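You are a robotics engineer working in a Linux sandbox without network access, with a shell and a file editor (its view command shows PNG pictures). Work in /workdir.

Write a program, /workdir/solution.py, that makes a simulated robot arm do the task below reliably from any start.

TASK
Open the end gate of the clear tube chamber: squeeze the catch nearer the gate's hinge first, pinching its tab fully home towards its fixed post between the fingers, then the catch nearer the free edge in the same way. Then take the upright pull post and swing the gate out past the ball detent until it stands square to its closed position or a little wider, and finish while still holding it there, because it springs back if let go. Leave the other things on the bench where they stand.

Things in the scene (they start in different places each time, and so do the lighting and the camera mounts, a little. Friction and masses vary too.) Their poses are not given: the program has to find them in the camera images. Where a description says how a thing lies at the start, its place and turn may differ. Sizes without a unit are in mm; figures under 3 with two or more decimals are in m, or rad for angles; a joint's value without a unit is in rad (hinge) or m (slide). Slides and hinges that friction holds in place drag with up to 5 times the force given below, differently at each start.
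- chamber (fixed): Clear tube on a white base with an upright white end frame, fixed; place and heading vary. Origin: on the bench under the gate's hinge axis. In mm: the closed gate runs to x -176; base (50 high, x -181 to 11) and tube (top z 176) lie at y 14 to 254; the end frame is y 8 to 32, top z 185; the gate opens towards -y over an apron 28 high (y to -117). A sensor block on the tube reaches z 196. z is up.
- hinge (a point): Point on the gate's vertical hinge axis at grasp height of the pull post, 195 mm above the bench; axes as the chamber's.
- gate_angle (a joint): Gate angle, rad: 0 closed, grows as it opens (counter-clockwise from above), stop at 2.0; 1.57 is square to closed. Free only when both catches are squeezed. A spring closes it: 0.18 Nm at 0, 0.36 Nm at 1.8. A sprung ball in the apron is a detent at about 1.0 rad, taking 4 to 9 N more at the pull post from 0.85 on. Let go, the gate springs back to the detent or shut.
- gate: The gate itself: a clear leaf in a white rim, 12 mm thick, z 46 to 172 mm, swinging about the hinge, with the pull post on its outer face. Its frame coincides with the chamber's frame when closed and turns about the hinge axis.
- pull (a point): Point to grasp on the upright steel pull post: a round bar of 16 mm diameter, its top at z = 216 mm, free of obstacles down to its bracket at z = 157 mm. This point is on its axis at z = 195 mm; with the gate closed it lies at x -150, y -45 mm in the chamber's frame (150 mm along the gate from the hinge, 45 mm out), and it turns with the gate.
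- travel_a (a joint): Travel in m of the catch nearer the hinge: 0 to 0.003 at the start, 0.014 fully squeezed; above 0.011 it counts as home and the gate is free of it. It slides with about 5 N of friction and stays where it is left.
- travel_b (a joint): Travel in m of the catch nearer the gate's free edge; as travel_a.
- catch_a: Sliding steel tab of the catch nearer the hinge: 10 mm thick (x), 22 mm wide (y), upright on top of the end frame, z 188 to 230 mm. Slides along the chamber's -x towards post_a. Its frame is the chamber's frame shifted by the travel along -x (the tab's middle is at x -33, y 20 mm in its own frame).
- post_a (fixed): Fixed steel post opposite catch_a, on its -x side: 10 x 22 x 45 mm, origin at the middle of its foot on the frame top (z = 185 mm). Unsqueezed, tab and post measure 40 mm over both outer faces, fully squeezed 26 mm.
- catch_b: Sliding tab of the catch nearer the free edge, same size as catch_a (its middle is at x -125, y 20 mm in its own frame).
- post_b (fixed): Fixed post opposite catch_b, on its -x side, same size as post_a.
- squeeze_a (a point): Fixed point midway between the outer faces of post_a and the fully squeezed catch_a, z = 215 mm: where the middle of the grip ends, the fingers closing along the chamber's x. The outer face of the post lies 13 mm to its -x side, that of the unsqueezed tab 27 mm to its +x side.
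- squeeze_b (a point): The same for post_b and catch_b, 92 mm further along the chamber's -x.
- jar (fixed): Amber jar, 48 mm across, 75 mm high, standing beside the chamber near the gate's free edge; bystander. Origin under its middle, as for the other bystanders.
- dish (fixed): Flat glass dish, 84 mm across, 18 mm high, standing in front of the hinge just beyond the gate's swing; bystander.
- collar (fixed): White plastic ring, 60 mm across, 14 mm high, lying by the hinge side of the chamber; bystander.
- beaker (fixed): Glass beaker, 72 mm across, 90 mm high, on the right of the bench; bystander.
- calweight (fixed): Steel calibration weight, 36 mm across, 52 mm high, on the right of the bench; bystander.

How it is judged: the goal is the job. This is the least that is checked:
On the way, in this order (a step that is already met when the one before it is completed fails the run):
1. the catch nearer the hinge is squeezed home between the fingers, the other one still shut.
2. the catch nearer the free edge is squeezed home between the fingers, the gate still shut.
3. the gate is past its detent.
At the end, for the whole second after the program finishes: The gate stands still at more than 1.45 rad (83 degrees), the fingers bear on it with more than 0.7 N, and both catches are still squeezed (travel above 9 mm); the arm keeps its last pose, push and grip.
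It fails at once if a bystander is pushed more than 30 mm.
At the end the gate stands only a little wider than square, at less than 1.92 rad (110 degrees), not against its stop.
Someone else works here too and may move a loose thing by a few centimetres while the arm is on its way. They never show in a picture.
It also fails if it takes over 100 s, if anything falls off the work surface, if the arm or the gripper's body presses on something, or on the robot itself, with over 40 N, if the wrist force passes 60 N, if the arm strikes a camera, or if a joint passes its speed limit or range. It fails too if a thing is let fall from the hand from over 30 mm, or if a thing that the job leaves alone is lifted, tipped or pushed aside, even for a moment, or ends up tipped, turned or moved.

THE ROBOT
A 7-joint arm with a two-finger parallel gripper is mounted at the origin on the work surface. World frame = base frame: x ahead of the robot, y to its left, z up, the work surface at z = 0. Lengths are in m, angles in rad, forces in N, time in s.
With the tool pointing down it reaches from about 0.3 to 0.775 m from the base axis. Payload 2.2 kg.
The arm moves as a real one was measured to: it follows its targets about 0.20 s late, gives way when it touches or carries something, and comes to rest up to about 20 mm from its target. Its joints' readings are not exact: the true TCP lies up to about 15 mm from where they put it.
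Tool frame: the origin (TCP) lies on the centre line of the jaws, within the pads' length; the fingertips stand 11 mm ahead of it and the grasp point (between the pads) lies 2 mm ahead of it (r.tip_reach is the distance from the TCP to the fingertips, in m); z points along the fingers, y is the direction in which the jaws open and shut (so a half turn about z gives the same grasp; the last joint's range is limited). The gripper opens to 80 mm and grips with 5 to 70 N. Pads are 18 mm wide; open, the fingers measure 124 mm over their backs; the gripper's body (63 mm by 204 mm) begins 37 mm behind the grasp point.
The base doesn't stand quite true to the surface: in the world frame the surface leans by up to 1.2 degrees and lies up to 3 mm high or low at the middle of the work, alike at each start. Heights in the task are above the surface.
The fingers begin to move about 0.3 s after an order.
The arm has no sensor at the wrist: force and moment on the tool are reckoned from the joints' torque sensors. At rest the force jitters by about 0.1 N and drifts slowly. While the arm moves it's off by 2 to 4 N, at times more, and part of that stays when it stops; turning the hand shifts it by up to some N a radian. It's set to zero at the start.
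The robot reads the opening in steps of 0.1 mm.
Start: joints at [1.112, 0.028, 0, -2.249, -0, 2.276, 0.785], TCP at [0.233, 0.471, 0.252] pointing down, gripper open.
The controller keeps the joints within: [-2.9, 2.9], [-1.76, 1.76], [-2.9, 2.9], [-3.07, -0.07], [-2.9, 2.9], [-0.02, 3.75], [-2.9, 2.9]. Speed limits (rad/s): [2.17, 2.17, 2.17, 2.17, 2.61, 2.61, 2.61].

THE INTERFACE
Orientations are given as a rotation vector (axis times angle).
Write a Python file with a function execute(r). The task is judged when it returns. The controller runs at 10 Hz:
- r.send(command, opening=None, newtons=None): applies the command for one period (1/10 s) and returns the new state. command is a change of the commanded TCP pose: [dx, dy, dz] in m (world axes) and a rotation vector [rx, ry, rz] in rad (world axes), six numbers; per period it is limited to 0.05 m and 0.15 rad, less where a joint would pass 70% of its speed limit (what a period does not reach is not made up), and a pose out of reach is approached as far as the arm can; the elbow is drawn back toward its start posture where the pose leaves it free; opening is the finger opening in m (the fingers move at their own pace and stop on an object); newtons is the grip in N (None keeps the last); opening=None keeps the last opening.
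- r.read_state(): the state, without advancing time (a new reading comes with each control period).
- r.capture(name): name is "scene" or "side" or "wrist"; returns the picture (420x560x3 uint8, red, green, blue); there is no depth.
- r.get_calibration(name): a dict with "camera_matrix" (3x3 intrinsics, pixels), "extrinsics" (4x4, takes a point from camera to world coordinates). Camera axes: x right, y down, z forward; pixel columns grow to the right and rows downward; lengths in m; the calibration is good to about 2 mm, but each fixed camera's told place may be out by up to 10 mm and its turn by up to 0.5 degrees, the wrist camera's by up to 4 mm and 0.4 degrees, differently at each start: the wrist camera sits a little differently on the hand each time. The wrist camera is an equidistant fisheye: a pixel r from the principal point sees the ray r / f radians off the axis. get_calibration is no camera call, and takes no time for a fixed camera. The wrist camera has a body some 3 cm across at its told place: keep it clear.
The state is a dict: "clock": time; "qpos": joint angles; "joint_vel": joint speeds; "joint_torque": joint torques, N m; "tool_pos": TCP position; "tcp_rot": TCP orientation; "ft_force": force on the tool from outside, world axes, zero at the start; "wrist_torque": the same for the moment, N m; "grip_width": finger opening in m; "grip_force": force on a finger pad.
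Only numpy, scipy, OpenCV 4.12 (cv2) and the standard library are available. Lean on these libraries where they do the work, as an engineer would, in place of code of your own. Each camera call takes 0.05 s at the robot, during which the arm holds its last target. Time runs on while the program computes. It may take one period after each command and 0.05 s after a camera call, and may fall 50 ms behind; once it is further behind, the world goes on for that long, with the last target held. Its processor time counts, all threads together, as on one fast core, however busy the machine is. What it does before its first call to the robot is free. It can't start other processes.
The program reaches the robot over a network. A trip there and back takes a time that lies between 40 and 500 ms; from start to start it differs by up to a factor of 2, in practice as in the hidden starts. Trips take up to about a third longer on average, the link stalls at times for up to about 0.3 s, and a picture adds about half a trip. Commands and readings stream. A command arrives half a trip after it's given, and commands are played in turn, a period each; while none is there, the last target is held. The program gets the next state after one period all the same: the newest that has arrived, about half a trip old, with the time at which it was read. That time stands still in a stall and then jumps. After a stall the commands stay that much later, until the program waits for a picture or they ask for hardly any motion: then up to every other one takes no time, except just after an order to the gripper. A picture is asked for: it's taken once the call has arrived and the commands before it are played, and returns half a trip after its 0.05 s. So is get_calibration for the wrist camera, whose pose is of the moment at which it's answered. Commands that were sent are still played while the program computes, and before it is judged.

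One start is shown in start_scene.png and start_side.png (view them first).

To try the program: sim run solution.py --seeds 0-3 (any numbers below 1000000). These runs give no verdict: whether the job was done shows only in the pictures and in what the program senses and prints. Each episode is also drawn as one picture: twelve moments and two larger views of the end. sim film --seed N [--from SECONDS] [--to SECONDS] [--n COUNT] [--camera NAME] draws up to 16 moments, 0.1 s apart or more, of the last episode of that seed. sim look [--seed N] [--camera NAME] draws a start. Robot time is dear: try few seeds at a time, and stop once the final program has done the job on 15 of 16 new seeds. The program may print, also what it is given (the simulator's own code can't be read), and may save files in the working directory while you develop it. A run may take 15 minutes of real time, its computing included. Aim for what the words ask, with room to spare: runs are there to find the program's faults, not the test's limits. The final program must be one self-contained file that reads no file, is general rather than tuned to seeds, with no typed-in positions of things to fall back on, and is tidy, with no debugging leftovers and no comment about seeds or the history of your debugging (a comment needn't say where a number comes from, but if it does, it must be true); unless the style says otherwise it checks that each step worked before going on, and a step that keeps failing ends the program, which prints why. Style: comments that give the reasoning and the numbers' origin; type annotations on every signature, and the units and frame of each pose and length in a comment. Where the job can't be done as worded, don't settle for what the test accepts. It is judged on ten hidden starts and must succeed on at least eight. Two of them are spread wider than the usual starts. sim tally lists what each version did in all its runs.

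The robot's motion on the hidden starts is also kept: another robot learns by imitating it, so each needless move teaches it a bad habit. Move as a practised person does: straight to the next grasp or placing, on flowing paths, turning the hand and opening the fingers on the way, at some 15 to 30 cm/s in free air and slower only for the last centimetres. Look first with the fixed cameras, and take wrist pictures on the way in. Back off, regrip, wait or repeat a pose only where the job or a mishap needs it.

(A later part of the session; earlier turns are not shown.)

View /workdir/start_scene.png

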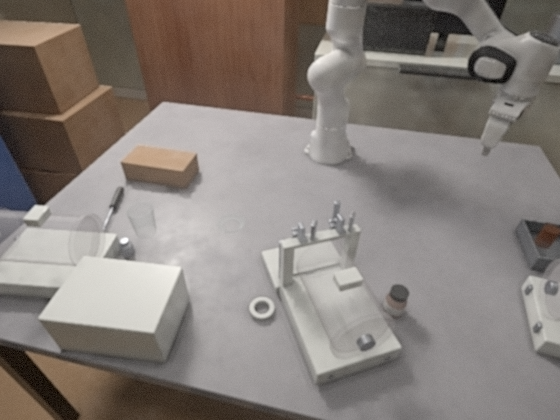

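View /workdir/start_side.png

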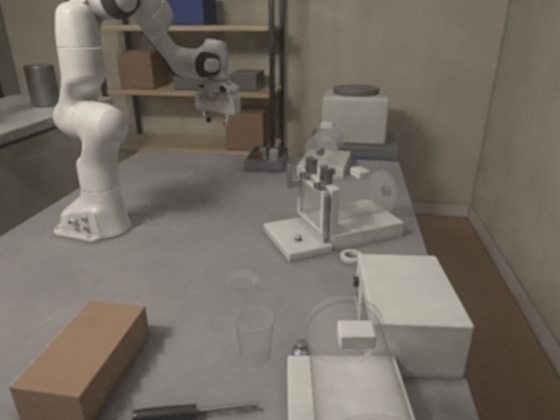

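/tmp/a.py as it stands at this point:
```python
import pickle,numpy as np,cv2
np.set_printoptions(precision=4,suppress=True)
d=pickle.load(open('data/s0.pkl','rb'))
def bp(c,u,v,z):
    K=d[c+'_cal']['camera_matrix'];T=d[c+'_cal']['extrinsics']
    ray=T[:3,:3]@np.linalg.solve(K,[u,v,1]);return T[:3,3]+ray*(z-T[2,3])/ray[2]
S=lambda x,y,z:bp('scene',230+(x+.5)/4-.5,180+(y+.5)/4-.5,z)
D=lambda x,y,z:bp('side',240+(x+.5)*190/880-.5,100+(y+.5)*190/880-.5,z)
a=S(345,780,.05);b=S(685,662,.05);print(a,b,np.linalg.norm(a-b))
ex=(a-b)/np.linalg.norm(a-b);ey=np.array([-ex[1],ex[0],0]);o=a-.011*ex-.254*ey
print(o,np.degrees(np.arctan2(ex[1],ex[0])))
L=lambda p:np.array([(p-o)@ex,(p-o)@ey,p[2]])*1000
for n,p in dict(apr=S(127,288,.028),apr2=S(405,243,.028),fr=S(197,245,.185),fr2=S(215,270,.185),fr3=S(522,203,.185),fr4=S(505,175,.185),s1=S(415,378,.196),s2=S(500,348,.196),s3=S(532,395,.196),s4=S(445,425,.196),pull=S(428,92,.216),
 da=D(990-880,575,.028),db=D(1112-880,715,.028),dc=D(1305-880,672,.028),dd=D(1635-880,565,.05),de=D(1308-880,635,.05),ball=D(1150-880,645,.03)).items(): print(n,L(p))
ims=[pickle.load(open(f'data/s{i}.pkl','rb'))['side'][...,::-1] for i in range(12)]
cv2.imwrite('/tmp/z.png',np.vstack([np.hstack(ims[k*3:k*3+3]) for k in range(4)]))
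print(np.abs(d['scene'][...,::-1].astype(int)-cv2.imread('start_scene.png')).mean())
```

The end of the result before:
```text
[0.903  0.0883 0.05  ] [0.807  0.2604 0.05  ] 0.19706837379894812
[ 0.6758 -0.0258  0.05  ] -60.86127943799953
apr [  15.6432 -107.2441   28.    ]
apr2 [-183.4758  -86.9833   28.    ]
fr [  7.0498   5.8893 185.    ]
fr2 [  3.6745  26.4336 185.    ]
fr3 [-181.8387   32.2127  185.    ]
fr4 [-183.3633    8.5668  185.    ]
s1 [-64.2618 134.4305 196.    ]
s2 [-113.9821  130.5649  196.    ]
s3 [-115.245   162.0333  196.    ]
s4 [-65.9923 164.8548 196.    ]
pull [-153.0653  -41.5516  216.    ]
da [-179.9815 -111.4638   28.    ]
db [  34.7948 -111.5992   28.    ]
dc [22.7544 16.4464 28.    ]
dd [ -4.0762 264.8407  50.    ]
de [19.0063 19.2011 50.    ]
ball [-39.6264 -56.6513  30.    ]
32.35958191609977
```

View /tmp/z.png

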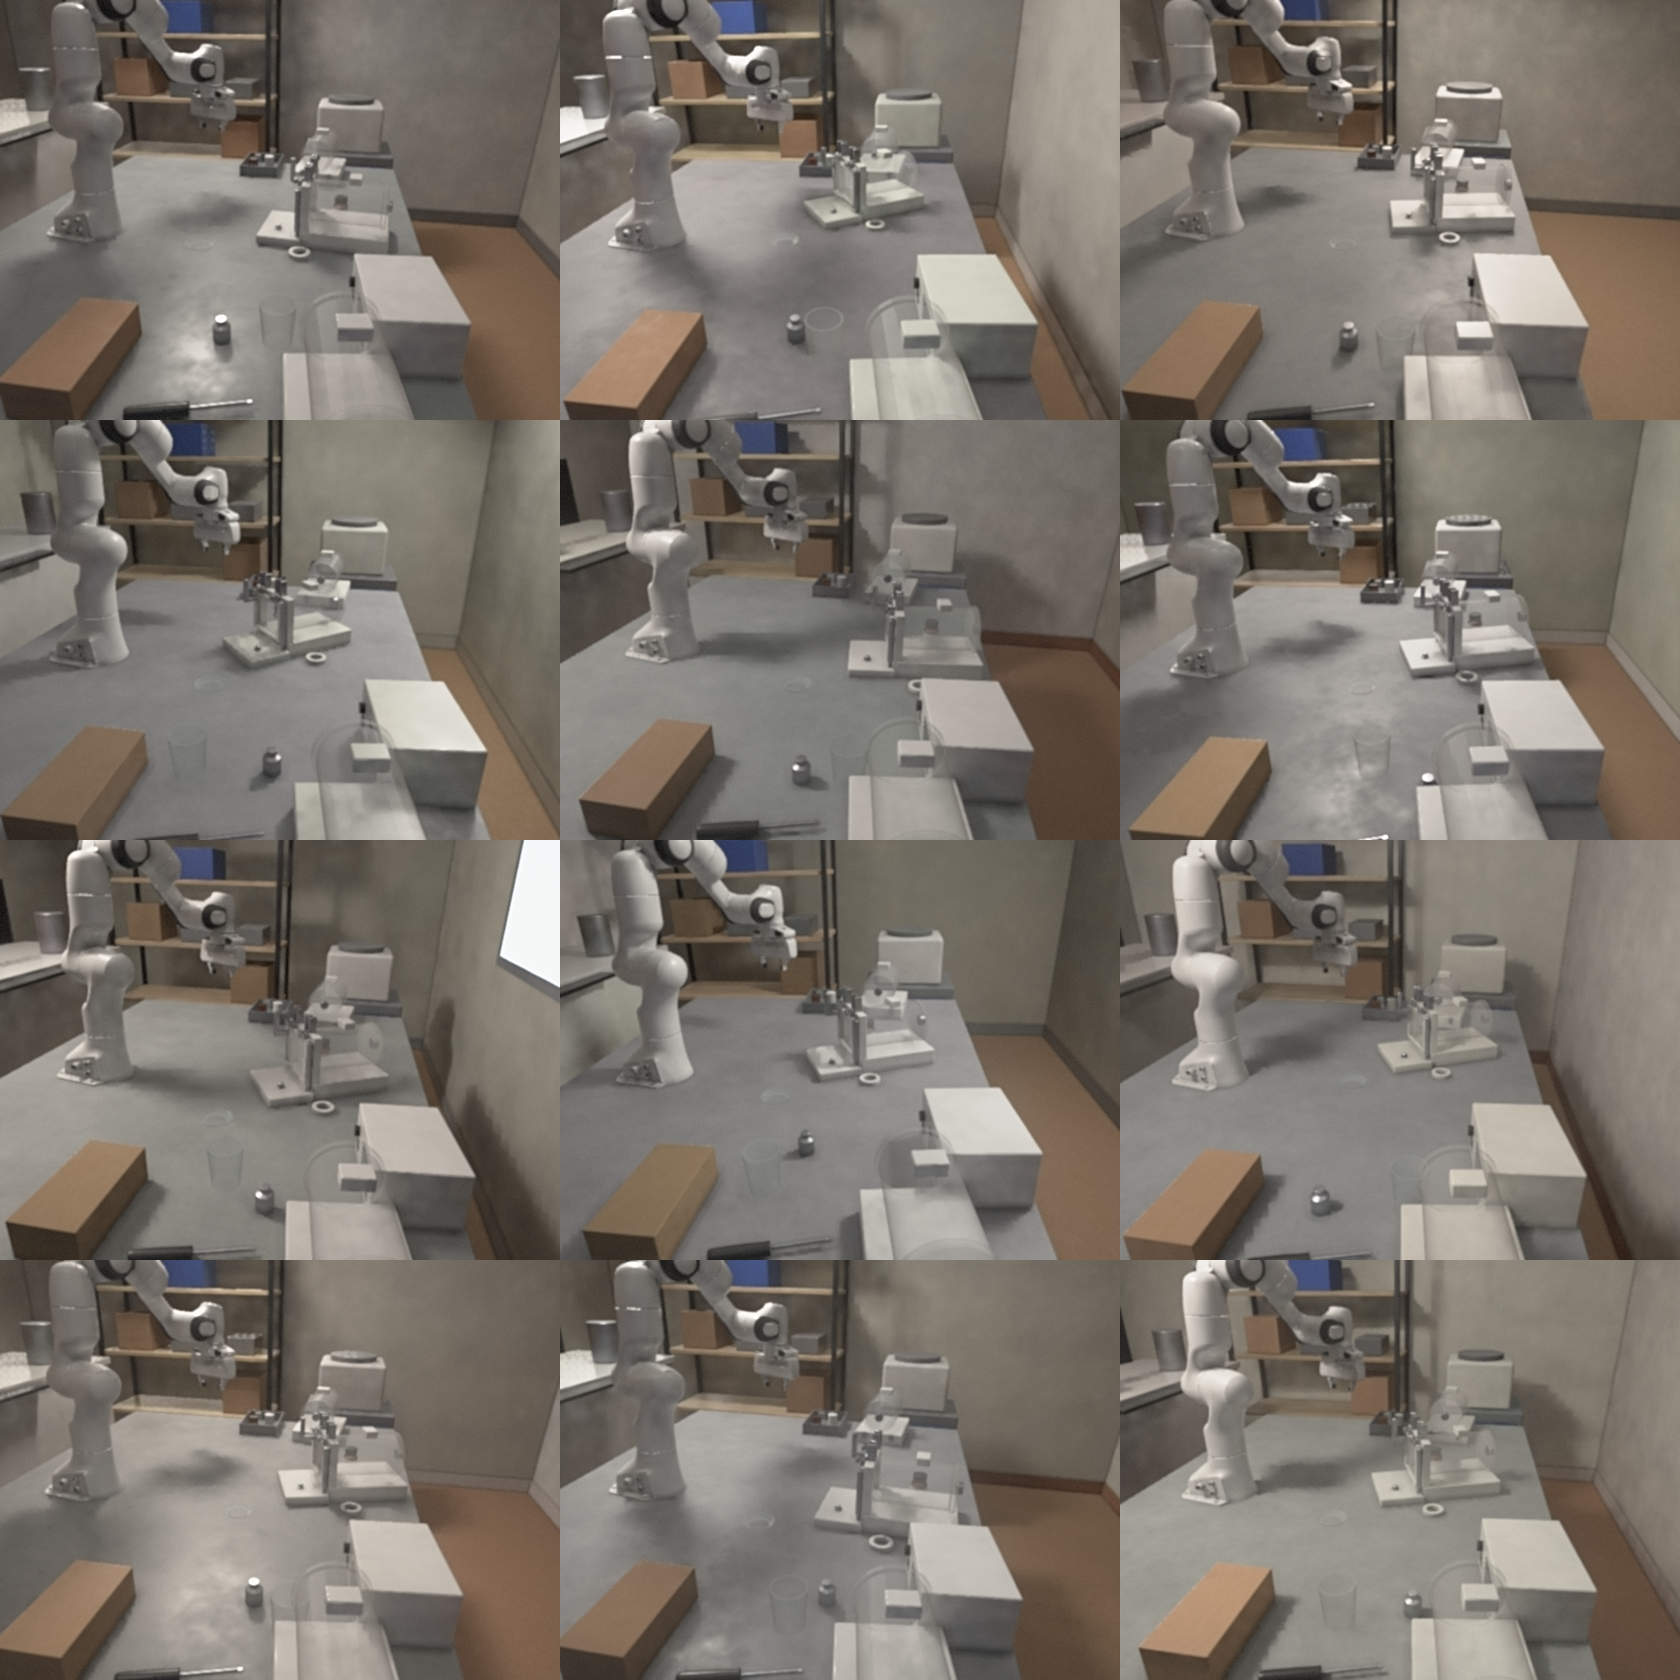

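```bash
cd /workdir; cat > dev/vis.py <<'E'
import numpy as np, cv2
from scipy.spatial.transform import Rotation as Rot
from scipy.optimize import least_squares
from scipy.ndimage import map_coordinates
BOX={'base':(-181,11,14,254,0,50),'apron':(-181,20,-117,14,0,28),'beam':(-181,11,8,32,172,185),
 'p1':(-11,11,8,32,50,185),'p2':(-181,-159,8,32,50,185),'sensor':(-110,-60,130,165,176,196),
 'ta':(-39.5,-29.5,9,31,188,230),'pa':(-68,-58,9,31,185,230),'tb':(-131.5,-121.5,9,31,188,230),'pb':(-160,-150,9,31,185,230)}
def pose(x,y,yaw,z=0):
    T=np.eye(4);T[:3,:3]=Rot.from_euler('z',yaw).as_matrix();T[:3,3]=x,y,z;return T
def proj(P,K,fish):
    if fish:
        rr=np.hypot(P[...,0],P[...,1])+1e-12;s=np.arctan2(rr,P[...,2])/rr
    else: s=1/P[...,2]
    return P[...,:2]*s[...,None]*K[0,0]+K[:2,2]
def tf(T,P): return P@T[:3,:3].T+T[:3,3]
def grads(img,s):
    g=np.log(cv2.GaussianBlur(cv2.cvtColor(img,cv2.COLOR_RGB2GRAY).astype(np.float32),(0,0),s)+10)
    return g
def coarse(views):
    res=.005;xs=np.arange(.1,1.2,res);ys=np.arange(-.7,.7,res);X,Y=np.meshgrid(xs,ys,indexing='ij')
    m=64
    faces=[BOX[k] for k in('base','apron','beam','sensor')]
    maps={}
    for f in faces:
        z=f[5]/1000;gx=0;gy=0
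        for img,cal in views:
            uv=proj(tf(np.linalg.inv(cal['extrinsics']),np.dstack([X,Y,X*0+z])),cal['camera_matrix'],0).astype(np.float32)
            w=cv2.remap(grads(img,.8),uv[...,0],uv[...,1],cv2.INTER_LINEAR,borderMode=cv2.BORDER_REPLICATE)
            w=cv2.GaussianBlur(w,(0,0),.8)
            a,b=np.gradient(w);n=np.hypot(a,b)+.015
            gx=gx+a/n;gy=gy+b/n
        maps[f]=(cv2.GaussianBlur(gx,(0,0),1),cv2.GaussianBlur(gy,(0,0),1))
    out=[]
    H,W=X.shape[0]-2*m,X.shape[1]-2*m
    for yaw in np.radians(np.arange(-180,0.1,3)):
        R=pose(0,0,yaw)[:2,:2];sc=np.zeros((H,W),np.float32)
        for f in faces:
            c=np.array([[f[0],f[2]],[f[1],f[2]],[f[1],f[3]],[f[0],f[3]]])/1000
            for i in range(4):
                a,b=c[i],c[(i+1)%4];L=np.linalg.norm(b-a);t=R@(b-a)/L
                e=maps[f][0]*np.float32(-t[1])+maps[f][1]*np.float32(t[0])
                n=max(1,round(L/.02))
                for s in (np.arange(n)+.5)/n:
                    i0,j0=np.rint(R@(a+(b-a)*s)/res).astype(int)+m
                    sc+=e[i0:i0+H,j0:j0+W]
        i,j=np.unravel_index(sc.argmax(),sc.shape)
        out.append((sc[i,j],xs[i+m],ys[j+m],yaw))
    out=np.array(out);b=out[out[:,0].argmax()]
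    far=out[(np.hypot(out[:,1]-b[1],out[:,2]-b[2])>.06)|(abs(out[:,3]-b[3])>.3)]
    return b,far[far[:,0].argmax()]
def draw(img,cal,T,fish,sc=1,box=BOX):
    im=cv2.resize(img[...,::-1],None,fx=sc,fy=sc,interpolation=cv2.INTER_CUBIC)
    M=np.linalg.inv(cal['extrinsics'])@T
    for b in box.values():
        for ax in range(3):
            o=[k for k in range(3) if k!=ax]
            for i in(0,1):
                for j in(0,1):
                    P=np.zeros((12,3));P[:,ax]=np.linspace(b[2*ax],b[2*ax+1],12);P[:,o[0]]=b[2*o[0]+i];P[:,o[1]]=b[2*o[1]+j]
                    uv=(proj(tf(M,P/1000),cal['camera_matrix'],fish)+.5)*sc-.5
                    cv2.polylines(im,[np.rint(uv*16).astype(np.int32)],False,(0,0,255),1,cv2.LINE_AA,4)
    return im
E
cat > /tmp/a.py <<'E'
import sys;sys.path.insert(0,'dev')
from vis import *
import pickle,time
np.set_printoptions(precision=3,suppress=True)
ims=[]
for i in range(18):
    d=pickle.load(open(f'data/s{i}.pkl','rb'));t=time.time()
    b,f=coarse([(d[c],d[c+'_cal']) for c in('scene','side')]);print(i,b,f,np.degrees(b[3]),time.time()-t)
    if i<4:
      for c in('scene','side'):
        T=pose(*b[1:]);im=draw(d[c],d[c+'_cal'],T,0,3)
        u,v=(proj(tf(np.linalg.inv(d[c+'_cal']['extrinsics'])@T,np.array([-.085,.08,.08])),d[c+'_cal']['camera_matrix'],0)*3)
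        ims.append(cv2.resize(cv2.getRectSubPix(im,(640,640),(u,v)),(480,480),interpolation=cv2.INTER_AREA))
cv2.imwrite('/tmp/z.png',np.vstack([np.hstack(ims[:4]),np.hstack(ims[4:])]))
E
python3 /tmp/a.py
```

View /tmp/z.png

```text
0 [69.58   0.595  0.    -1.623] [55.658  0.785 -0.21  -3.089] -93.0 0.26575660705566406
1 [78.435  0.585  0.17  -0.995] [50.425  0.785 -0.21  -3.089] -57.00000000000001 0.20792627334594727
2 [91.419  0.65   0.08  -1.361] [55.347  0.785 -0.1   -3.089] -78.0 0.29357075691223145
3 [62.811  0.55   0.065 -0.89 ] [56.161  0.795 -0.205 -3.089] -51.0 0.27756690979003906
4 [78.22   0.665 -0.045 -1.414] [52.469  0.78  -0.21  -3.089] -81.0 0.2791111469268799
5 [81.442  0.68   0.02  -1.257] [51.167  0.785 -0.14  -3.089] -72.0 0.2710449695587158
6 [92.693  0.625 -0.035 -1.047] [49.164  0.79  -0.135 -3.089] -59.99999999999999 0.27905702590942383
7 [89.525  0.575  0.055 -1.152] [54.57   0.785 -0.205 -3.089] -66.0 0.27040553092956543
8 [61.531  0.63   0.165 -1.1  ] [53.865  0.775 -0.215 -3.089] -63.0 0.2669346332550049
9 [80.467  0.675  0.065 -1.309] [53.082  0.775 -0.19  -3.142] -75.0 0.29178595542907715
10 [69.545  0.625 -0.095 -1.676] [51.296  0.785 -0.2   -3.089] -96.00000000000001 0.284273624420166
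11 [93.265  0.575  0.03  -1.204] [48.495  0.78  -0.09  -3.089] -69.0 0.24205398559570312
12 [61.209  0.64   0.11  -1.361] [47.836  0.775  0.14  -1.518] -78.0 0.28223109245300293
13 [89.813  0.67   0.085 -1.047] [48.546  0.78  -0.1   -3.089] -59.99999999999999 0.29557132720947266
14 [59.069  0.585  0.05  -0.733] [54.117  0.785 -0.205 -3.089] -42.0 0.2886693477630615
15 [75.192  0.615  0.08  -1.623] [59.695  0.785 -0.205 -3.089] -93.0 0.2751023769378662
16 [52.512  0.79  -0.2   -3.089] [46.366  0.655 -0.01  -1.728] -177.0 0.2833433151245117
17 [64.749  0.67   0.005 -1.204] [50.179  0.78  -0.2   -3.142] -69.0 0.2819664478302002
```

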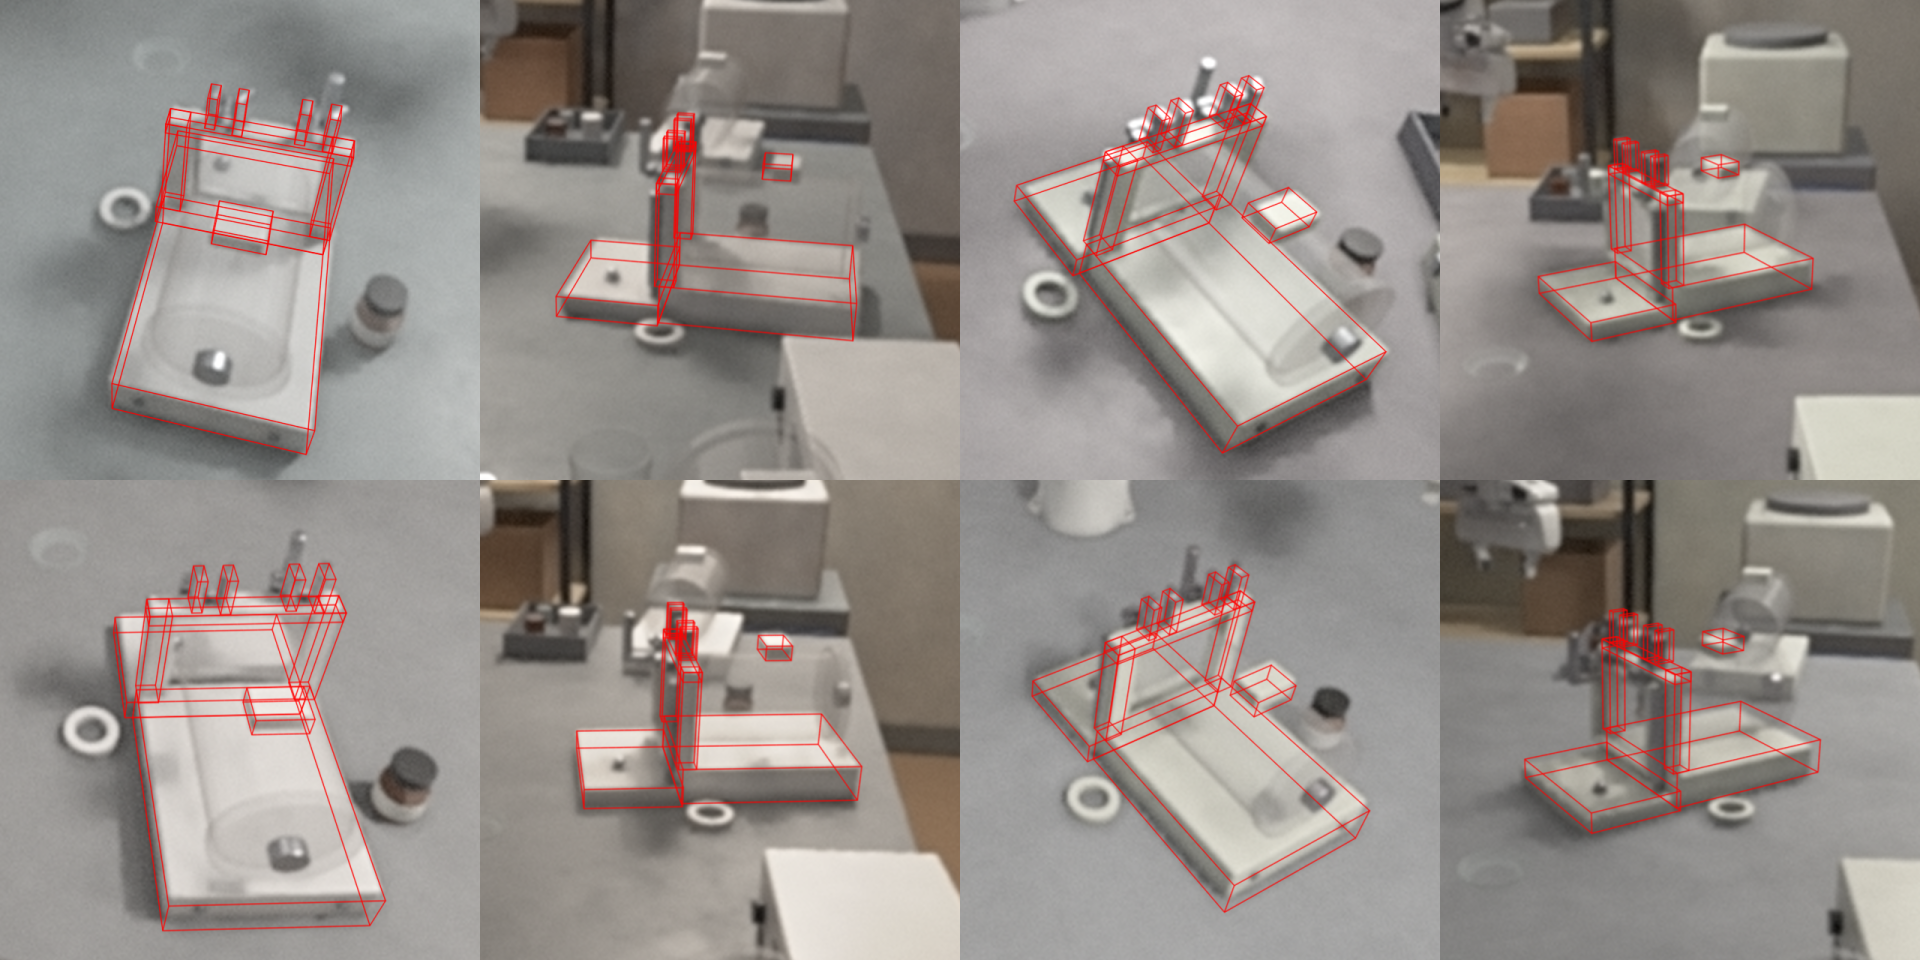

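```bash
cd /workdir; cat dev/vis.py > dev/explore.py; cat >> dev/explore.py <<'E'
import pickle
def execute(r):
    d={'log':[],'w':[]}
    for c in ('scene','side'):
        d[c]=r.capture(c); d[c+'_cal']=r.get_calibration(c)
    b,_=coarse([(d[c],d[c+'_cal']) for c in('scene','side')]);T=pose(*b[1:]);d['T']=T
    s=r.read_state();p=s['tool_pos'].copy();R=Rot.from_rotvec(s['tcp_rot'])
    Rg=Rot.from_matrix(T[:3,:3]@np.array([[0,1,0],[1,0,0],[0,0,-1.]]))
    def go(g,dur,hold,op=None):
        nonlocal p,R
        n=int(dur*10);p0=p.copy();rv=(Rg*R.inv()).as_rotvec();u0=0
        for k in range(1,n+1+hold):
            t=min(1,k/n);u=t*t*(3-2*t)
            dp=(g-p0)*(u-u0);dr=rv*(u-u0);u0=u;p=p+dp;R=Rot.from_rotvec(dr)*R
            s=r.send(np.r_[dp,dr],op);d['log'].append((p.copy(),R.as_rotvec(),s))
    def snap():
        s0=r.read_state();im=r.capture('wrist');s1=r.read_state();cal=r.get_calibration('wrist');d['w'].append((im,cal,s0,s1,r.read_state()))
    go(tf(T,np.array([-.07,.02,.36])),3,10);snap()
    go(tf(T,np.array([-.05,.02,.30])),1,10);snap()
    go(tf(T,np.array([-.05,.02,.27])),.6,10,.066);snap()
    go(tf(T,np.array([-.14,.02,.27])),1,10);snap()
    go(tf(T,np.array([-.15,-.045,.27])),1,10,.04);snap()
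    go(tf(T,np.array([-.145,-.045,.27])),.2,8);go(tf(T,np.array([-.14,-.045,.27])),.2,8);go(tf(T,np.array([-.14,-.04,.27])),.2,8,0.0);snap()
    pickle.dump(d,open('/workdir/data/e%d.pkl'%int(d['scene_cal']['extrinsics'][0][3]*1e6),'wb'))
E
sim run dev/explore.py --seeds 1-2; sim run dev/explore.py --seeds 10; ls data/e* pics
cat > /tmp/a.py <<'E'
import sys;sys.path.insert(0,'dev')
from vis import *
import pickle,glob
np.set_printoptions(precision=1,suppress=True,linewidth=200)
fs=sorted(glob.glob('data/e*'))
d=pickle.load(open(fs[0],'rb'))
for p,rv,s in d['log']:
    print('%.2f'%s['clock'],p*1e3,(s['tool_pos']-p)*1e3,np.degrees((Rot.from_rotvec(s['tcp_rot'])*Rot.from_rotvec(rv).inv()).as_rotvec()),s['ft_force'],'%.1f'%(s['grip_width']*1e3))
for im,cal,s0,s1,s2 in d['w']:
    H=np.eye(4);H[:3,:3]=Rot.from_rotvec(s2['tcp_rot']).as_matrix();H[:3,3]=s2['tool_pos'];M=np.linalg.inv(H)@cal['extrinsics']
    print(s0['clock'],s1['clock'],s2['clock'],M[:3,3]*1e3,np.degrees(Rot.from_matrix(M[:3,:3]).as_rotvec()))
ims=[w[0][...,::-1] for f in fs for w in pickle.load(open(f,'rb'))['w']]
cv2.imwrite('/tmp/z.png',np.vstack([np.hstack(ims[k*3:k*3+3]) for k in range(4)]))
E
python3 /tmp/a.py
```

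View /tmp/z.png

```text
seed 1: ran (18.07 s, 0.13 s of it while the program computed)
  peaks (forces smoothed over 0.04 s; joint_speed as a share of its limit): {'wrist_N': 0.62, 'joint_speed': 0.16}
seed 2: ran (18.44 s, 0.12 s of it while the program computed)
  peaks (forces smoothed over 0.04 s; joint_speed as a share of its limit): {'wrist_N': 0.56, 'joint_speed': 0.25}
seed 1 drawn, picture: /workdir/pics/film_20_1.png
seed 2 drawn, picture: /workdir/pics/film_20_2.png
2 run
seed 10: ran (19.12 s, 0.16 s of it while the program computed)
  peaks (forces smoothed over 0.04 s; joint_speed as a share of its limit): {'wrist_N': 0.85, 'joint_speed': 0.28}
seed 10 drawn, picture: /workdir/pics/film_21_10.png
1 run
data/e1224752.pkl
data/e1225997.pkl
data/e1239666.pkl

pics:
film_20_1.png
film_20_2.png
film_21_10.png
look_1.png
look_10.png
look_11.png
look_12.png
look_2.png
look_3.png
look_4.png
look_5.png
look_6.png
look_7.png
look_8.png
look_9.png
0.68 [232.7 466.8 249.6] [-1.4  1.6 -0.4] [-0.   0.   0.2] [-0.1  0.   0. ] 80.5
0.78 [236.7 462.1 250.6] [-5.4  6.3 -1.4] [-0.   0.   0.9] [-0.  -0.  -0.1] 80.5
0.88 [243.2 454.5 252.3] [-11.8  13.9  -3.1] [-0.  0.  2.] [-0.   0.1  0.1] 80.5
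0.91 [251.8 444.3 254.6] [-20.4  24.   -5.4] [-0.   0.   3.4] [-0.   0.1  0.2] 80.5
1.06 [262.5 431.7 257.4] [-27.7  34.3  -8.9] [-0.1  0.1  4.7] [-2.   1.3  0.9] 80.5
1.18 [275.1 416.8 260.8] [-33.8  44.8 -13.1] [-0.2  0.1  5.9] [-1.6  0.  -0.1] 80.5
1.27 [289.4 400.  264.5] [-43.4  58.2 -17.2] [-0.3  0.2  7.7] [-1.2  1.2 -0.5] 80.5
1.38 [305.2 381.4 268.7] [-52.3  70.6 -20.7] [-0.3  0.2  9.3] [-1.6  0.7 -0. ] 80.5
1.48 [322.3 361.3 273.2] [-58.6  80.5 -23.2] [-0.2  0.2 10.5] [-1.5  1.8 -0.6] 80.5
1.57 [340.5 339.8 277.9] [-63.2  88.1 -24.9] [-0.1  0.2 11.4] [-2.2  0.4 -0.7] 80.5
1.68 [359.6 317.3 283. ] [-67.1  93.9 -25.9] [ 0.   0.2 12.1] [-0.9  0.6  0.1] 80.5
1.77 [379.5 293.9 288.2] [-72.1 100.2 -26.9] [ 0.1  0.3 12.9] [-2.   1.5 -0.6] 80.5
1.87 [400.  269.8 293.6] [-75.3 103.9 -27.3] [ 0.2  0.3 13.4] [-2.1 -0.   0. ] 80.5
1.98 [420.8 245.2 299.1] [-76.5 104.7 -27.2] [ 0.2  0.2 13.6] [-1.1  1.9 -0.1] 80.5
2.08 [441.8 220.5 304.6] [-78.6 106.3 -27.4] [ 0.2  0.2 13.9] [-1.8  1.9 -0.3] 80.5
2.17 [462.8 195.7 310.1] [-80.8 106.5 -28.1] [ 0.3  0.1 14. ] [-0.7  1.3 -0.4] 80.5
2.27 [483.6 171.2 315.6] [-83.5 105.4 -29.4] [ 0.4  0.  14. ] [-1.2  0.6  0.1] 80.5
2.38 [504.1 147.1 321. ] [-85.5 103.8 -30. ] [ 0.5 -0.  13.8] [-0.8  0.1  0.4] 80.5
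2.48 [524.  123.6 326.2] [-87.  101.7 -28.8] [ 0.6 -0.2 13.5] [-1.1  1.4  0.6] 80.5
2.58 [543.1 101.1 331.3] [-88.   98.6 -25.9] [ 0.8 -0.5 13.2] [-1.4  1.5  0.3] 80.5
2.67 [561.3  79.6 336.1] [-87.7  94.5 -23. ] [ 0.7 -0.7 12.8] [-0.7  0.5 -0.8] 80.5
2.77 [578.4  59.5 340.6] [-87.5  91.5 -21.4] [ 0.5 -1.  12.6] [-1.   1.1 -0.3] 80.5
2.88 [594.2  40.9 344.7] [-83.1  83.6 -19.4] [ 0.  -1.1 11.8] [-0.3  1.1 -0.4] 80.5
2.98 [608.4  24.1 348.5] [-79.3  77.8 -18.3] [-0.2 -1.2 11. ] [-0.1  1.5  0.6] 80.5
3.07 [621.    9.3 351.8] [-75.8  73.3 -17.4] [-0.3 -1.1 10.3] [ 0.3  1.4 -0.6] 80.5
3.16 [631.8  -3.4 354.6] [-71.1  67.6 -16.4] [-0.3 -1.1  9.4] [-0.3  1.2  0.5] 80.5
3.27 [640.4 -13.6 356.9] [-61.4  56.4 -14.1] [-0.4 -1.   7.7] [-0.3  1.4  1.3] 80.5
3.38 [646.8 -21.2 358.6] [-53.3  47.4 -12.3] [-0.4 -0.9  6.5] [0.2 0.6 0.6] 80.5
3.47 [650.8 -25.9 359.6] [-45.3  38.4 -10.6] [-0.5 -0.9  5.3] [ 0.1  1.2 -0.7] 80.5
3.58 [652.2 -27.5 360. ] [-34.2  25.6  -8.2] [-0.5 -0.8  3.7] [-0.4  1.2 -0.3] 80.5
3.67 [652.2 -27.5 360. ] [-24.5  14.5  -6.3] [-0.6 -0.7  2.3] [-0.1  0.   0.7] 80.5
3.77 [652.2 -27.5 360. ] [-17.3   7.   -5.1] [-0.7 -0.6  1.5] [0.4 1.6 0.9] 80.5
3.88 [652.2 -27.5 360. ] [-11.1   1.5  -4.5] [-0.8 -0.5  0.9] [-0.8  1.6  0.9] 80.5
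3.97 [652.2 -27.5 360. ] [-7.8 -0.3 -4.5] [-0.8 -0.5  0.8] [0.5 0.8 0.3] 80.5
4.08 [652.2 -27.5 360. ] [-5.7  0.1 -4.7] [-0.7 -0.4  0.8] [-0.8  0.9 -0.8] 80.5
4.16 [652.2 -27.5 360. ] [-4.9  1.  -4.8] [-0.6 -0.4  0.8] [-0.8  0.2 -0.2] 80.5
4.28 [652.2 -27.5 360. ] [-4.4  2.1 -4.6] [-0.3 -0.4  0.8] [0.2 0.9 0.1] 80.5
4.38 [652.2 -27.5 360. ] [-4.1  2.6 -4.5] [-0.2 -0.5  0.8] [ 0.3  0.7 -0.2] 80.5
4.47 [652.2 -27.5 360. ] [-3.8  2.9 -4.6] [ 0.  -0.5  0.8] [ 0.2 -0.2 -0.2] 80.5
4.58 [652.2 -27.5 360. ] [-3.6  3.1 -4.8] [ 0.2 -0.5  0.7] [-1.1 -0.6  0.3] 80.5
5.34 [652.1 -28.  358.3] [-2.9  4.4 -3.6] [ 0.7 -0.5  0.6] [-1.2  0.4 -0.8] 80.5
5.44 [652.  -29.5 353.8] [-2.7  6.   1. ] [ 0.7 -0.5  0.6] [-1.   0.4 -0.7] 80.5
5.54 [651.8 -31.8 347. ] [-2.5  8.2  7.6] [ 0.6 -0.5  0.6] [-1.6  0.5 -0.7] 80.5
5.54 [651.5 -34.5 338.9] [-2.2 10.9 15.8] [ 0.6 -0.5  0.6] [-1.6  0.5 -0.7] 80.5
5.73 [651.2 -37.4 330. ] [-1.9 12.3 22.4] [ 0.6 -0.2  0.6] [-1.   0.5  0.5] 80.5
5.84 [650.9 -40.4 321.1] [-1.6 13.3 27.5] [0.6 0.1 0.5] [ 0.5  1.3 -0.7] 80.5
5.94 [650.6 -43.1 313. ] [-1.7 14.2 31.2] [0.6 0.5 0.3] [1.2 2.  1.7] 80.5
6.03 [650.3 -45.3 306.2] [-1.5 14.4 32. ] [0.6 0.6 0.2] [0.9 1.1 0.9] 80.5
6.14 [650.2 -46.8 301.7] [-1.4 12.9 27.4] [ 0.5  0.7 -0. ] [0.1 1.6 0.4] 80.5
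6.24 [650.1 -47.4 300. ] [-1.5 10.6 19.8] [ 0.5  0.8 -0.3] [-0.8  2.2  0.1] 80.5
6.33 [650.1 -47.4 300. ] [-1.7  8.3 12.6] [ 0.5  0.8 -0.4] [0.5 0.3 1.3] 80.5
6.43 [650.1 -47.4 300. ] [-2.   6.   4.9] [ 0.5  0.9 -0.6] [0.2 2.1 0.6] 80.5
6.54 [650.1 -47.4 300. ] [-2.2  4.6  0.1] [ 0.4  0.9 -0.7] [0.9 0.9 1.5] 80.5
6.64 [650.1 -47.4 300. ] [-2.4  4.1 -1.6] [ 0.5  0.9 -0.6] [0.6 0.6 0.7] 80.5
6.73 [650.1 -47.4 300. ] [-2.3  4.2 -1.7] [ 0.5  0.9 -0.6] [0.2 0.4 1.2] 80.5
6.83 [650.1 -47.4 300. ] [-2.1  4.4 -1.8] [ 0.5  0.9 -0.5] [0.3 0.7 0.5] 80.5
6.93 [650.1 -47.4 300. ] [-2.1  4.5 -2. ] [ 0.5  0.9 -0.4] [0.4 0.7 0.6] 80.5
7.03 [650.1 -47.4 300. ] [-2.   4.4 -2.1] [ 0.5  0.9 -0.3] [0.2 0.4 0.6] 80.5
7.13 [650.1 -47.4 300. ] [-2.   4.4 -2.2] [ 0.5  0.9 -0.3] [0.4 0.4 0.6] 80.5
7.24 [650.1 -47.4 300. ] [-2.   4.3 -2.4] [ 0.5  0.9 -0.2] [0.6 0.9 0.5] 80.5
7.77 [650.1 -47.4 297.8] [-1.9  4.  -0.5] [ 0.5  0.9 -0. ] [-0.3  0.8  1.1] 80.5
7.86 [650.1 -47.4 292.2] [-1.9  4.1  5.1] [ 0.5  0.9 -0. ] [-0.4  0.7  1.1] 80.5
7.97 [650.1 -47.4 285. ] [-1.9  4.1 12.3] [ 0.5  0.9 -0. ] [-0.4  0.7  1.4] 80.5
8.07 [650.1 -47.4 277.8] [-1.8  4.2 18.7] [0.6 0.8 0. ] [-0.4  0.7  1.8] 80.5
8.18 [650.1 -47.4 272.2] [-2.2  4.2 21. ] [0.6 0.7 0. ] [0.8 0.8 2. ] 76.4
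8.28 [650.1 -47.4 270. ] [-2.6  4.2 17.5] [0.6 0.7 0. ] [0.7 0.3 1.4] 68.2
8.37 [650.1 -47.4 270. ] [-2.8  4.1 10.9] [0.6 0.8 0.1] [0.5 1.7 1.6] 66.3
8.46 [650.1 -47.4 270. ] [-2.9  4.   4.6] [0.5 0.8 0.1] [-0.7  1.9  1.1] 66.0
8.57 [650.1 -47.4 270. ] [-2.9  4.  -0.3] [0.5 0.9 0.1] [0.2 0.5 0.9] 66.0
8.66 [650.1 -47.4 270. ] [-2.8  4.  -1.7] [0.5 0.9 0.1] [-0.4  0.4  2.4] 66.0
8.77 [650.1 -47.4 270. ] [-2.6  4.  -1.8] [0.5 0.9 0.2] [-0.9  0.7  2.1] 66.0
8.88 [650.1 -47.4 270. ] [-2.6  4.  -1.8] [0.6 0.9 0.2] [-1.   0.4  2. ] 66.0
8.97 [650.1 -47.4 270. ] [-2.5  3.9 -1.8] [0.6 0.9 0.2] [-0.8  0.1  2. ] 66.0
9.07 [650.1 -47.4 270. ] [-2.5  3.9 -1.9] [0.6 0.9 0.3] [-0.1 -0.2  2. ] 66.0
9.18 [650.1 -47.4 270. ] [-2.5  3.9 -1.9] [0.6 0.9 0.3] [-0.6 -0.5  1.5] 66.0
9.28 [650.1 -47.4 270. ] [-2.5  3.9 -1.9] [0.6 0.9 0.3] [-0.4 -0.5  1. ] 66.0
9.72 [650.4 -44.9 270. ] [-2.8  1.2 -2. ] [0.6 0.9 0.4] [-0.3  0.1  0.2] 66.0
9.84 [651.1 -38.1 270. ] [-3.5 -5.5 -2. ] [0.6 0.9 0.4] [-0.5  0.1  0.3] 66.0
9.94 [652.1 -28.  270. ] [ -4.5 -15.1  -2. ] [0.6 0.9 0.5] [-0.3  0.   0.6] 66.0
10.03 [653.4 -15.9 270. ] [ -5.7 -25.3  -2.1] [0.6 0.9 0.5] [-0.9  0.2  0.6] 66.0
10.13 [654.8  -2.6 270. ] [ -6.7 -33.4  -2.2] [0.7 0.9 0.5] [ 0.6 -0.6 -0.6] 66.0
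10.24 [656.2  10.6 270. ] [ -7.7 -37.5  -2.3] [0.8 0.9 0.5] [ 1.4 -0.9 -0.3] 66.0
10.33 [657.5  22.8 270. ] [ -8.6 -39.3  -2.3] [0.9 0.9 0.5] [-0.1 -1.1 -0.8] 66.0
10.44 [658.5  32.8 270. ] [ -9.4 -34.8  -2.4] [0.9 0.9 0.5] [ 0.2 -0.2 -1.1] 66.0
10.54 [659.3  39.6 270. ] [-10.1 -28.   -2.3] [0.9 0.9 0.6] [ 0.2  0.2 -0.9] 66.0
10.64 [659.5  42.1 270. ] [-10.5 -18.1  -2.1] [0.8 0.9 0.6] [-0.1 -0.5  0.1] 66.0
10.74 [659.5  42.1 270. ] [-10.1  -7.9  -1.6] [0.8 0.8 0.6] [0.1 0.8 0. ] 66.0
10.83 [659.5  42.1 270. ] [-9.6 -1.4 -1.5] [0.7 0.7 0.6] [-0.9 -0.1 -0.2] 66.0
10.93 [659.5  42.1 270. ] [-9.1  2.1 -1.6] [0.7 0.7 0.6] [-0.7  0.4  0.4] 66.0
11.03 [659.5  42.1 270. ] [-8.7  2.5 -1.8] [0.7 0.7 0.6] [-1.1 -0.1  1. ] 66.0
11.13 [659.5  42.1 270. ] [-8.5  2.5 -2. ] [0.7 0.7 0.6] [-0.9  0.   0.8] 66.0
11.24 [659.5  42.1 270. ] [-8.4  2.5 -2. ] [0.7 0.7 0.5] [-0.8  0.4 -0.1] 66.0
11.32 [659.5  42.1 270. ] [-8.3  2.5 -2. ] [0.7 0.7 0.5] [-0.8  0.3  0.1] 66.0
11.43 [659.5  42.1 270. ] [-8.3  2.5 -1.9] [0.7 0.7 0.5] [-0.8  0.3  0.3] 66.0
11.54 [659.5  42.1 270. ] [-8.3  2.5 -1.9] [0.7 0.7 0.5] [-0.6  0.1  0.2] 66.0
11.64 [659.5  42.1 270. ] [-8.3  2.5 -1.9] [0.7 0.7 0.5] [-0.5  0.3  0.4] 66.0
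12.14 [657.7  42.6 270. ] [-6.5  2.  -1.9] [0.7 0.7 0.5] [-0.2  0.4  0.1] 66.0
12.24 [652.9  43.9 270. ] [-1.7  0.8 -1.9] [0.7 0.7 0.5] [-0.1  0.1  0.2] 66.0
12.33 [645.8  45.8 270. ] [ 5.4 -1.1 -1.9] [0.7 0.7 0.5] [-0.3 -0.1  0. ] 66.0
12.43 [637.1  48.  270. ] [14.1 -3.4 -1.9] [0.7 0.7 0.5] [ 0.  -0.3  0.5] 66.0
12.53 [627.7  50.5 270. ] [23.3 -5.7 -2.2] [0.7 0.7 0.5] [-0.2  0.3  0.1] 63.2
12.62 [618.3  53.  270. ] [31.  -7.3 -3.8] [0.7 0.9 0.4] [ 1.  -0.5  0.8] 55.2
12.73 [609.7  55.3 270. ] [34.8 -7.3 -6.3] [0.7 1.1 0.4] [1.4 0.6 0.5] 44.5
12.84 [602.5  57.1 270. ] [34.4 -6.  -7.4] [0.7 1.2 0.4] [ 0.9 -0.6  0.5] 40.5
12.94 [597.7  58.4 270. ] [30.9 -4.2 -7.2] [0.7 1.3 0.4] [ 1.8  1.  -0.9] 40.1
12.96 [595.9  58.9 270. ] [31.3 -4.2 -7.1] [0.7 1.3 0.4] [ 1.  -0.2  0.6] 40.1
13.14 [595.9  58.9 270. ] [16.   0.1 -5.4] [0.7 1.3 0.4] [0.8 2.  0.3] 40.0
13.24 [595.9  58.9 270. ] [ 9.8  1.2 -4.5] [0.6 1.3 0.4] [1.1 0.9 0.4] 40.0
13.34 [595.9  58.9 270. ] [ 6.   1.4 -4. ] [0.6 1.2 0.4] [ 0.9  0.8 -1.2] 40.0
13.44 [595.9  58.9 270. ] [ 3.8  1.2 -4. ] [0.6 1.2 0.4] [ 1.3  1.3 -0.7] 40.0
13.54 [595.9  58.9 270. ] [ 2.8  1.1 -4.3] [0.6 1.2 0.4] [1.6 1.5 1.2] 40.0
13.64 [595.9  58.9 270. ] [ 2.4  1.1 -4.6] [0.6 1.2 0.4] [1.2 1.  1.1] 40.0
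13.74 [595.9  58.9 270. ] [ 2.3  1.1 -4.8] [0.6 1.2 0.4] [0.9 1.1 0.8] 40.0
13.82 [595.9  58.9 270. ] [ 2.3  1.1 -4.9] [0.6 1.2 0.4] [1.1 0.9 1.3] 40.0
13.93 [595.9  58.9 270. ] [ 2.3  1.1 -4.9] [0.6 1.2 0.4] [1.3 0.7 1.4] 40.0
14.03 [595.9  58.9 270. ] [ 2.3  1.1 -4.9] [0.6 1.2 0.4] [1.4 0.8 1.2] 40.0
14.51 [595.7  56.4 270. ] [ 2.5  3.5 -4.9] [0.6 1.2 0.4] [1.1 1.1 1.2] 40.0
14.61 [595.4  53.9 270. ] [ 2.8  6.  -4.9] [0.6 1.2 0.4] [1.1 0.9 1.1] 40.0
14.71 [595.4  53.9 270. ] [ 2.8  6.  -4.9] [0.6 1.2 0.4] [1.1 1.  1. ] 40.0
14.79 [595.4  53.9 270. ] [ 2.6  6.  -5. ] [0.6 1.2 0.4] [0.9 1.8 0.7] 40.0
14.91 [595.4  53.9 270. ] [ 2.3  5.7 -5.1] [0.6 1.2 0.4] [1.3 1.1 0.3] 40.0
15.01 [595.4  53.9 270. ] [ 2.2  5.5 -5. ] [0.6 1.2 0.4] [ 0.8  1.5 -0.1] 40.0
15.11 [595.4  53.9 270. ] [ 2.1  5.4 -5. ] [0.6 1.2 0.4] [ 1.2  1.7 -0.2] 40.0
15.21 [595.4  53.9 270. ] [ 2.   5.4 -4.9] [0.6 1.2 0.4] [ 1.1  1.6 -0.5] 40.0
15.31 [595.4  53.9 270. ] [ 2.   5.4 -4.9] [0.6 1.2 0.4] [ 1.   1.7 -0.3] 40.0
15.41 [595.4  53.9 270. ] [ 2.   5.4 -5. ] [0.6 1.2 0.4] [ 1.2  1.7 -0.6] 40.0
15.51 [595.1  51.4 270. ] [ 2.3  7.9 -5. ] [0.6 1.2 0.4] [ 1.1  1.8 -0.5] 40.0
15.61 [594.9  48.9 270. ] [ 2.5 10.3 -5. ] [0.6 1.2 0.4] [ 1.3  1.5 -0.6] 40.0
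15.71 [594.9  48.9 270. ] [ 2.5 10.  -5. ] [0.6 1.2 0.3] [ 1.1  2.  -0.8] 40.0
15.81 [594.9  48.9 270. ] [ 2.4  8.7 -5. ] [0.6 1.2 0.2] [ 0.9  1.2 -0.9] 40.0
15.91 [594.9  48.9 270. ] [ 2.3  7.  -5. ] [0.5 1.2 0.1] [-0.4  0.  -0.3] 40.0
16.01 [594.9  48.9 270. ] [ 2.2  6.  -5. ] [ 0.5  1.2 -0. ] [-0.4  0.7  0.5] 40.0
16.10 [594.9  48.9 270. ] [ 2.1  5.9 -4.9] [ 0.5  1.2 -0. ] [0.  1.2 0.3] 40.0
16.21 [594.9  48.9 270. ] [ 2.   5.9 -4.9] [ 0.5  1.2 -0. ] [-0.3  1.1 -0. ] 40.0
16.31 [594.9  48.9 270. ] [ 2.   5.9 -4.9] [ 0.5  1.2 -0. ] [-0.3  1.2 -0.1] 40.0
16.38 [594.9  48.9 270. ] [ 2.   5.9 -4.9] [ 0.5  1.2 -0. ] [-0.1  1.  -0.1] 40.0
16.50 [597.4  48.7 270. ] [-0.5  6.2 -4.9] [ 0.5  1.2 -0. ] [ 0.2  1.3 -0.1] 40.0
16.61 [599.9  48.4 270. ] [-3.   6.4 -4.9] [ 0.5  1.2 -0. ] [-0.   1.4  0. ] 40.0
16.71 [599.9  48.4 270. ] [-2.9  6.4 -4.9] [ 0.5  1.1 -0. ] [-0.3  1.6  0.2] 40.0
16.79 [599.9  48.4 270. ] [-2.8  6.4 -4.9] [ 0.5  1.1 -0. ] [-0.1  1.3  0.6] 40.0
16.90 [599.9  48.4 270. ] [-2.7  6.2 -4.8] [ 0.5  1.1 -0.1] [-0.1  1.4  0.7] 37.3
17.01 [599.9  48.4 270. ] [-2.6  6.1 -4.8] [ 0.5  1.1 -0.1] [-0.2  1.2  1.1] 27.5
17.11 [599.9  48.4 270. ] [-2.6  6.  -4.8] [ 0.5  1.1 -0.1] [-0.2  1.3  0.9] 17.7
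17.21 [599.9  48.4 270. ] [-2.6  6.  -4.8] [ 0.5  1.1 -0.1] [-0.4  1.5  0.8] 7.7
17.31 [599.9  48.4 270. ] [-2.6  6.  -4.8] [ 0.5  1.1 -0.1] [-0.3  1.2  0.9] 1.0
17.41 [599.9  48.4 270. ] [-2.6  6.  -4.8] [ 0.5  1.1 -0.1] [-0.3  1.2  1. ] 0.4
4.575 5.1167 5.2417 [ 81.7  22.  -80.7] [-17.2 -17.2  88.8]
7.2417 7.5417 7.675 [ 81.7  22.  -80.7] [-17.2 -17.2  88.8]
9.275 9.5083 9.6417 [ 81.7  22.  -80.7] [-17.2 -17.2  88.8]
11.6417 11.8917 12.0417 [ 81.7  22.  -80.7] [-17.2 -17.2  88.8]
14.025 14.2833 14.4083 [ 81.7  22.  -80.7] [-17.2 -17.2  88.8]
17.4083 17.6417 17.7667 [ 81.7  22.  -80.7] [-17.2 -17.2  88.8]
```

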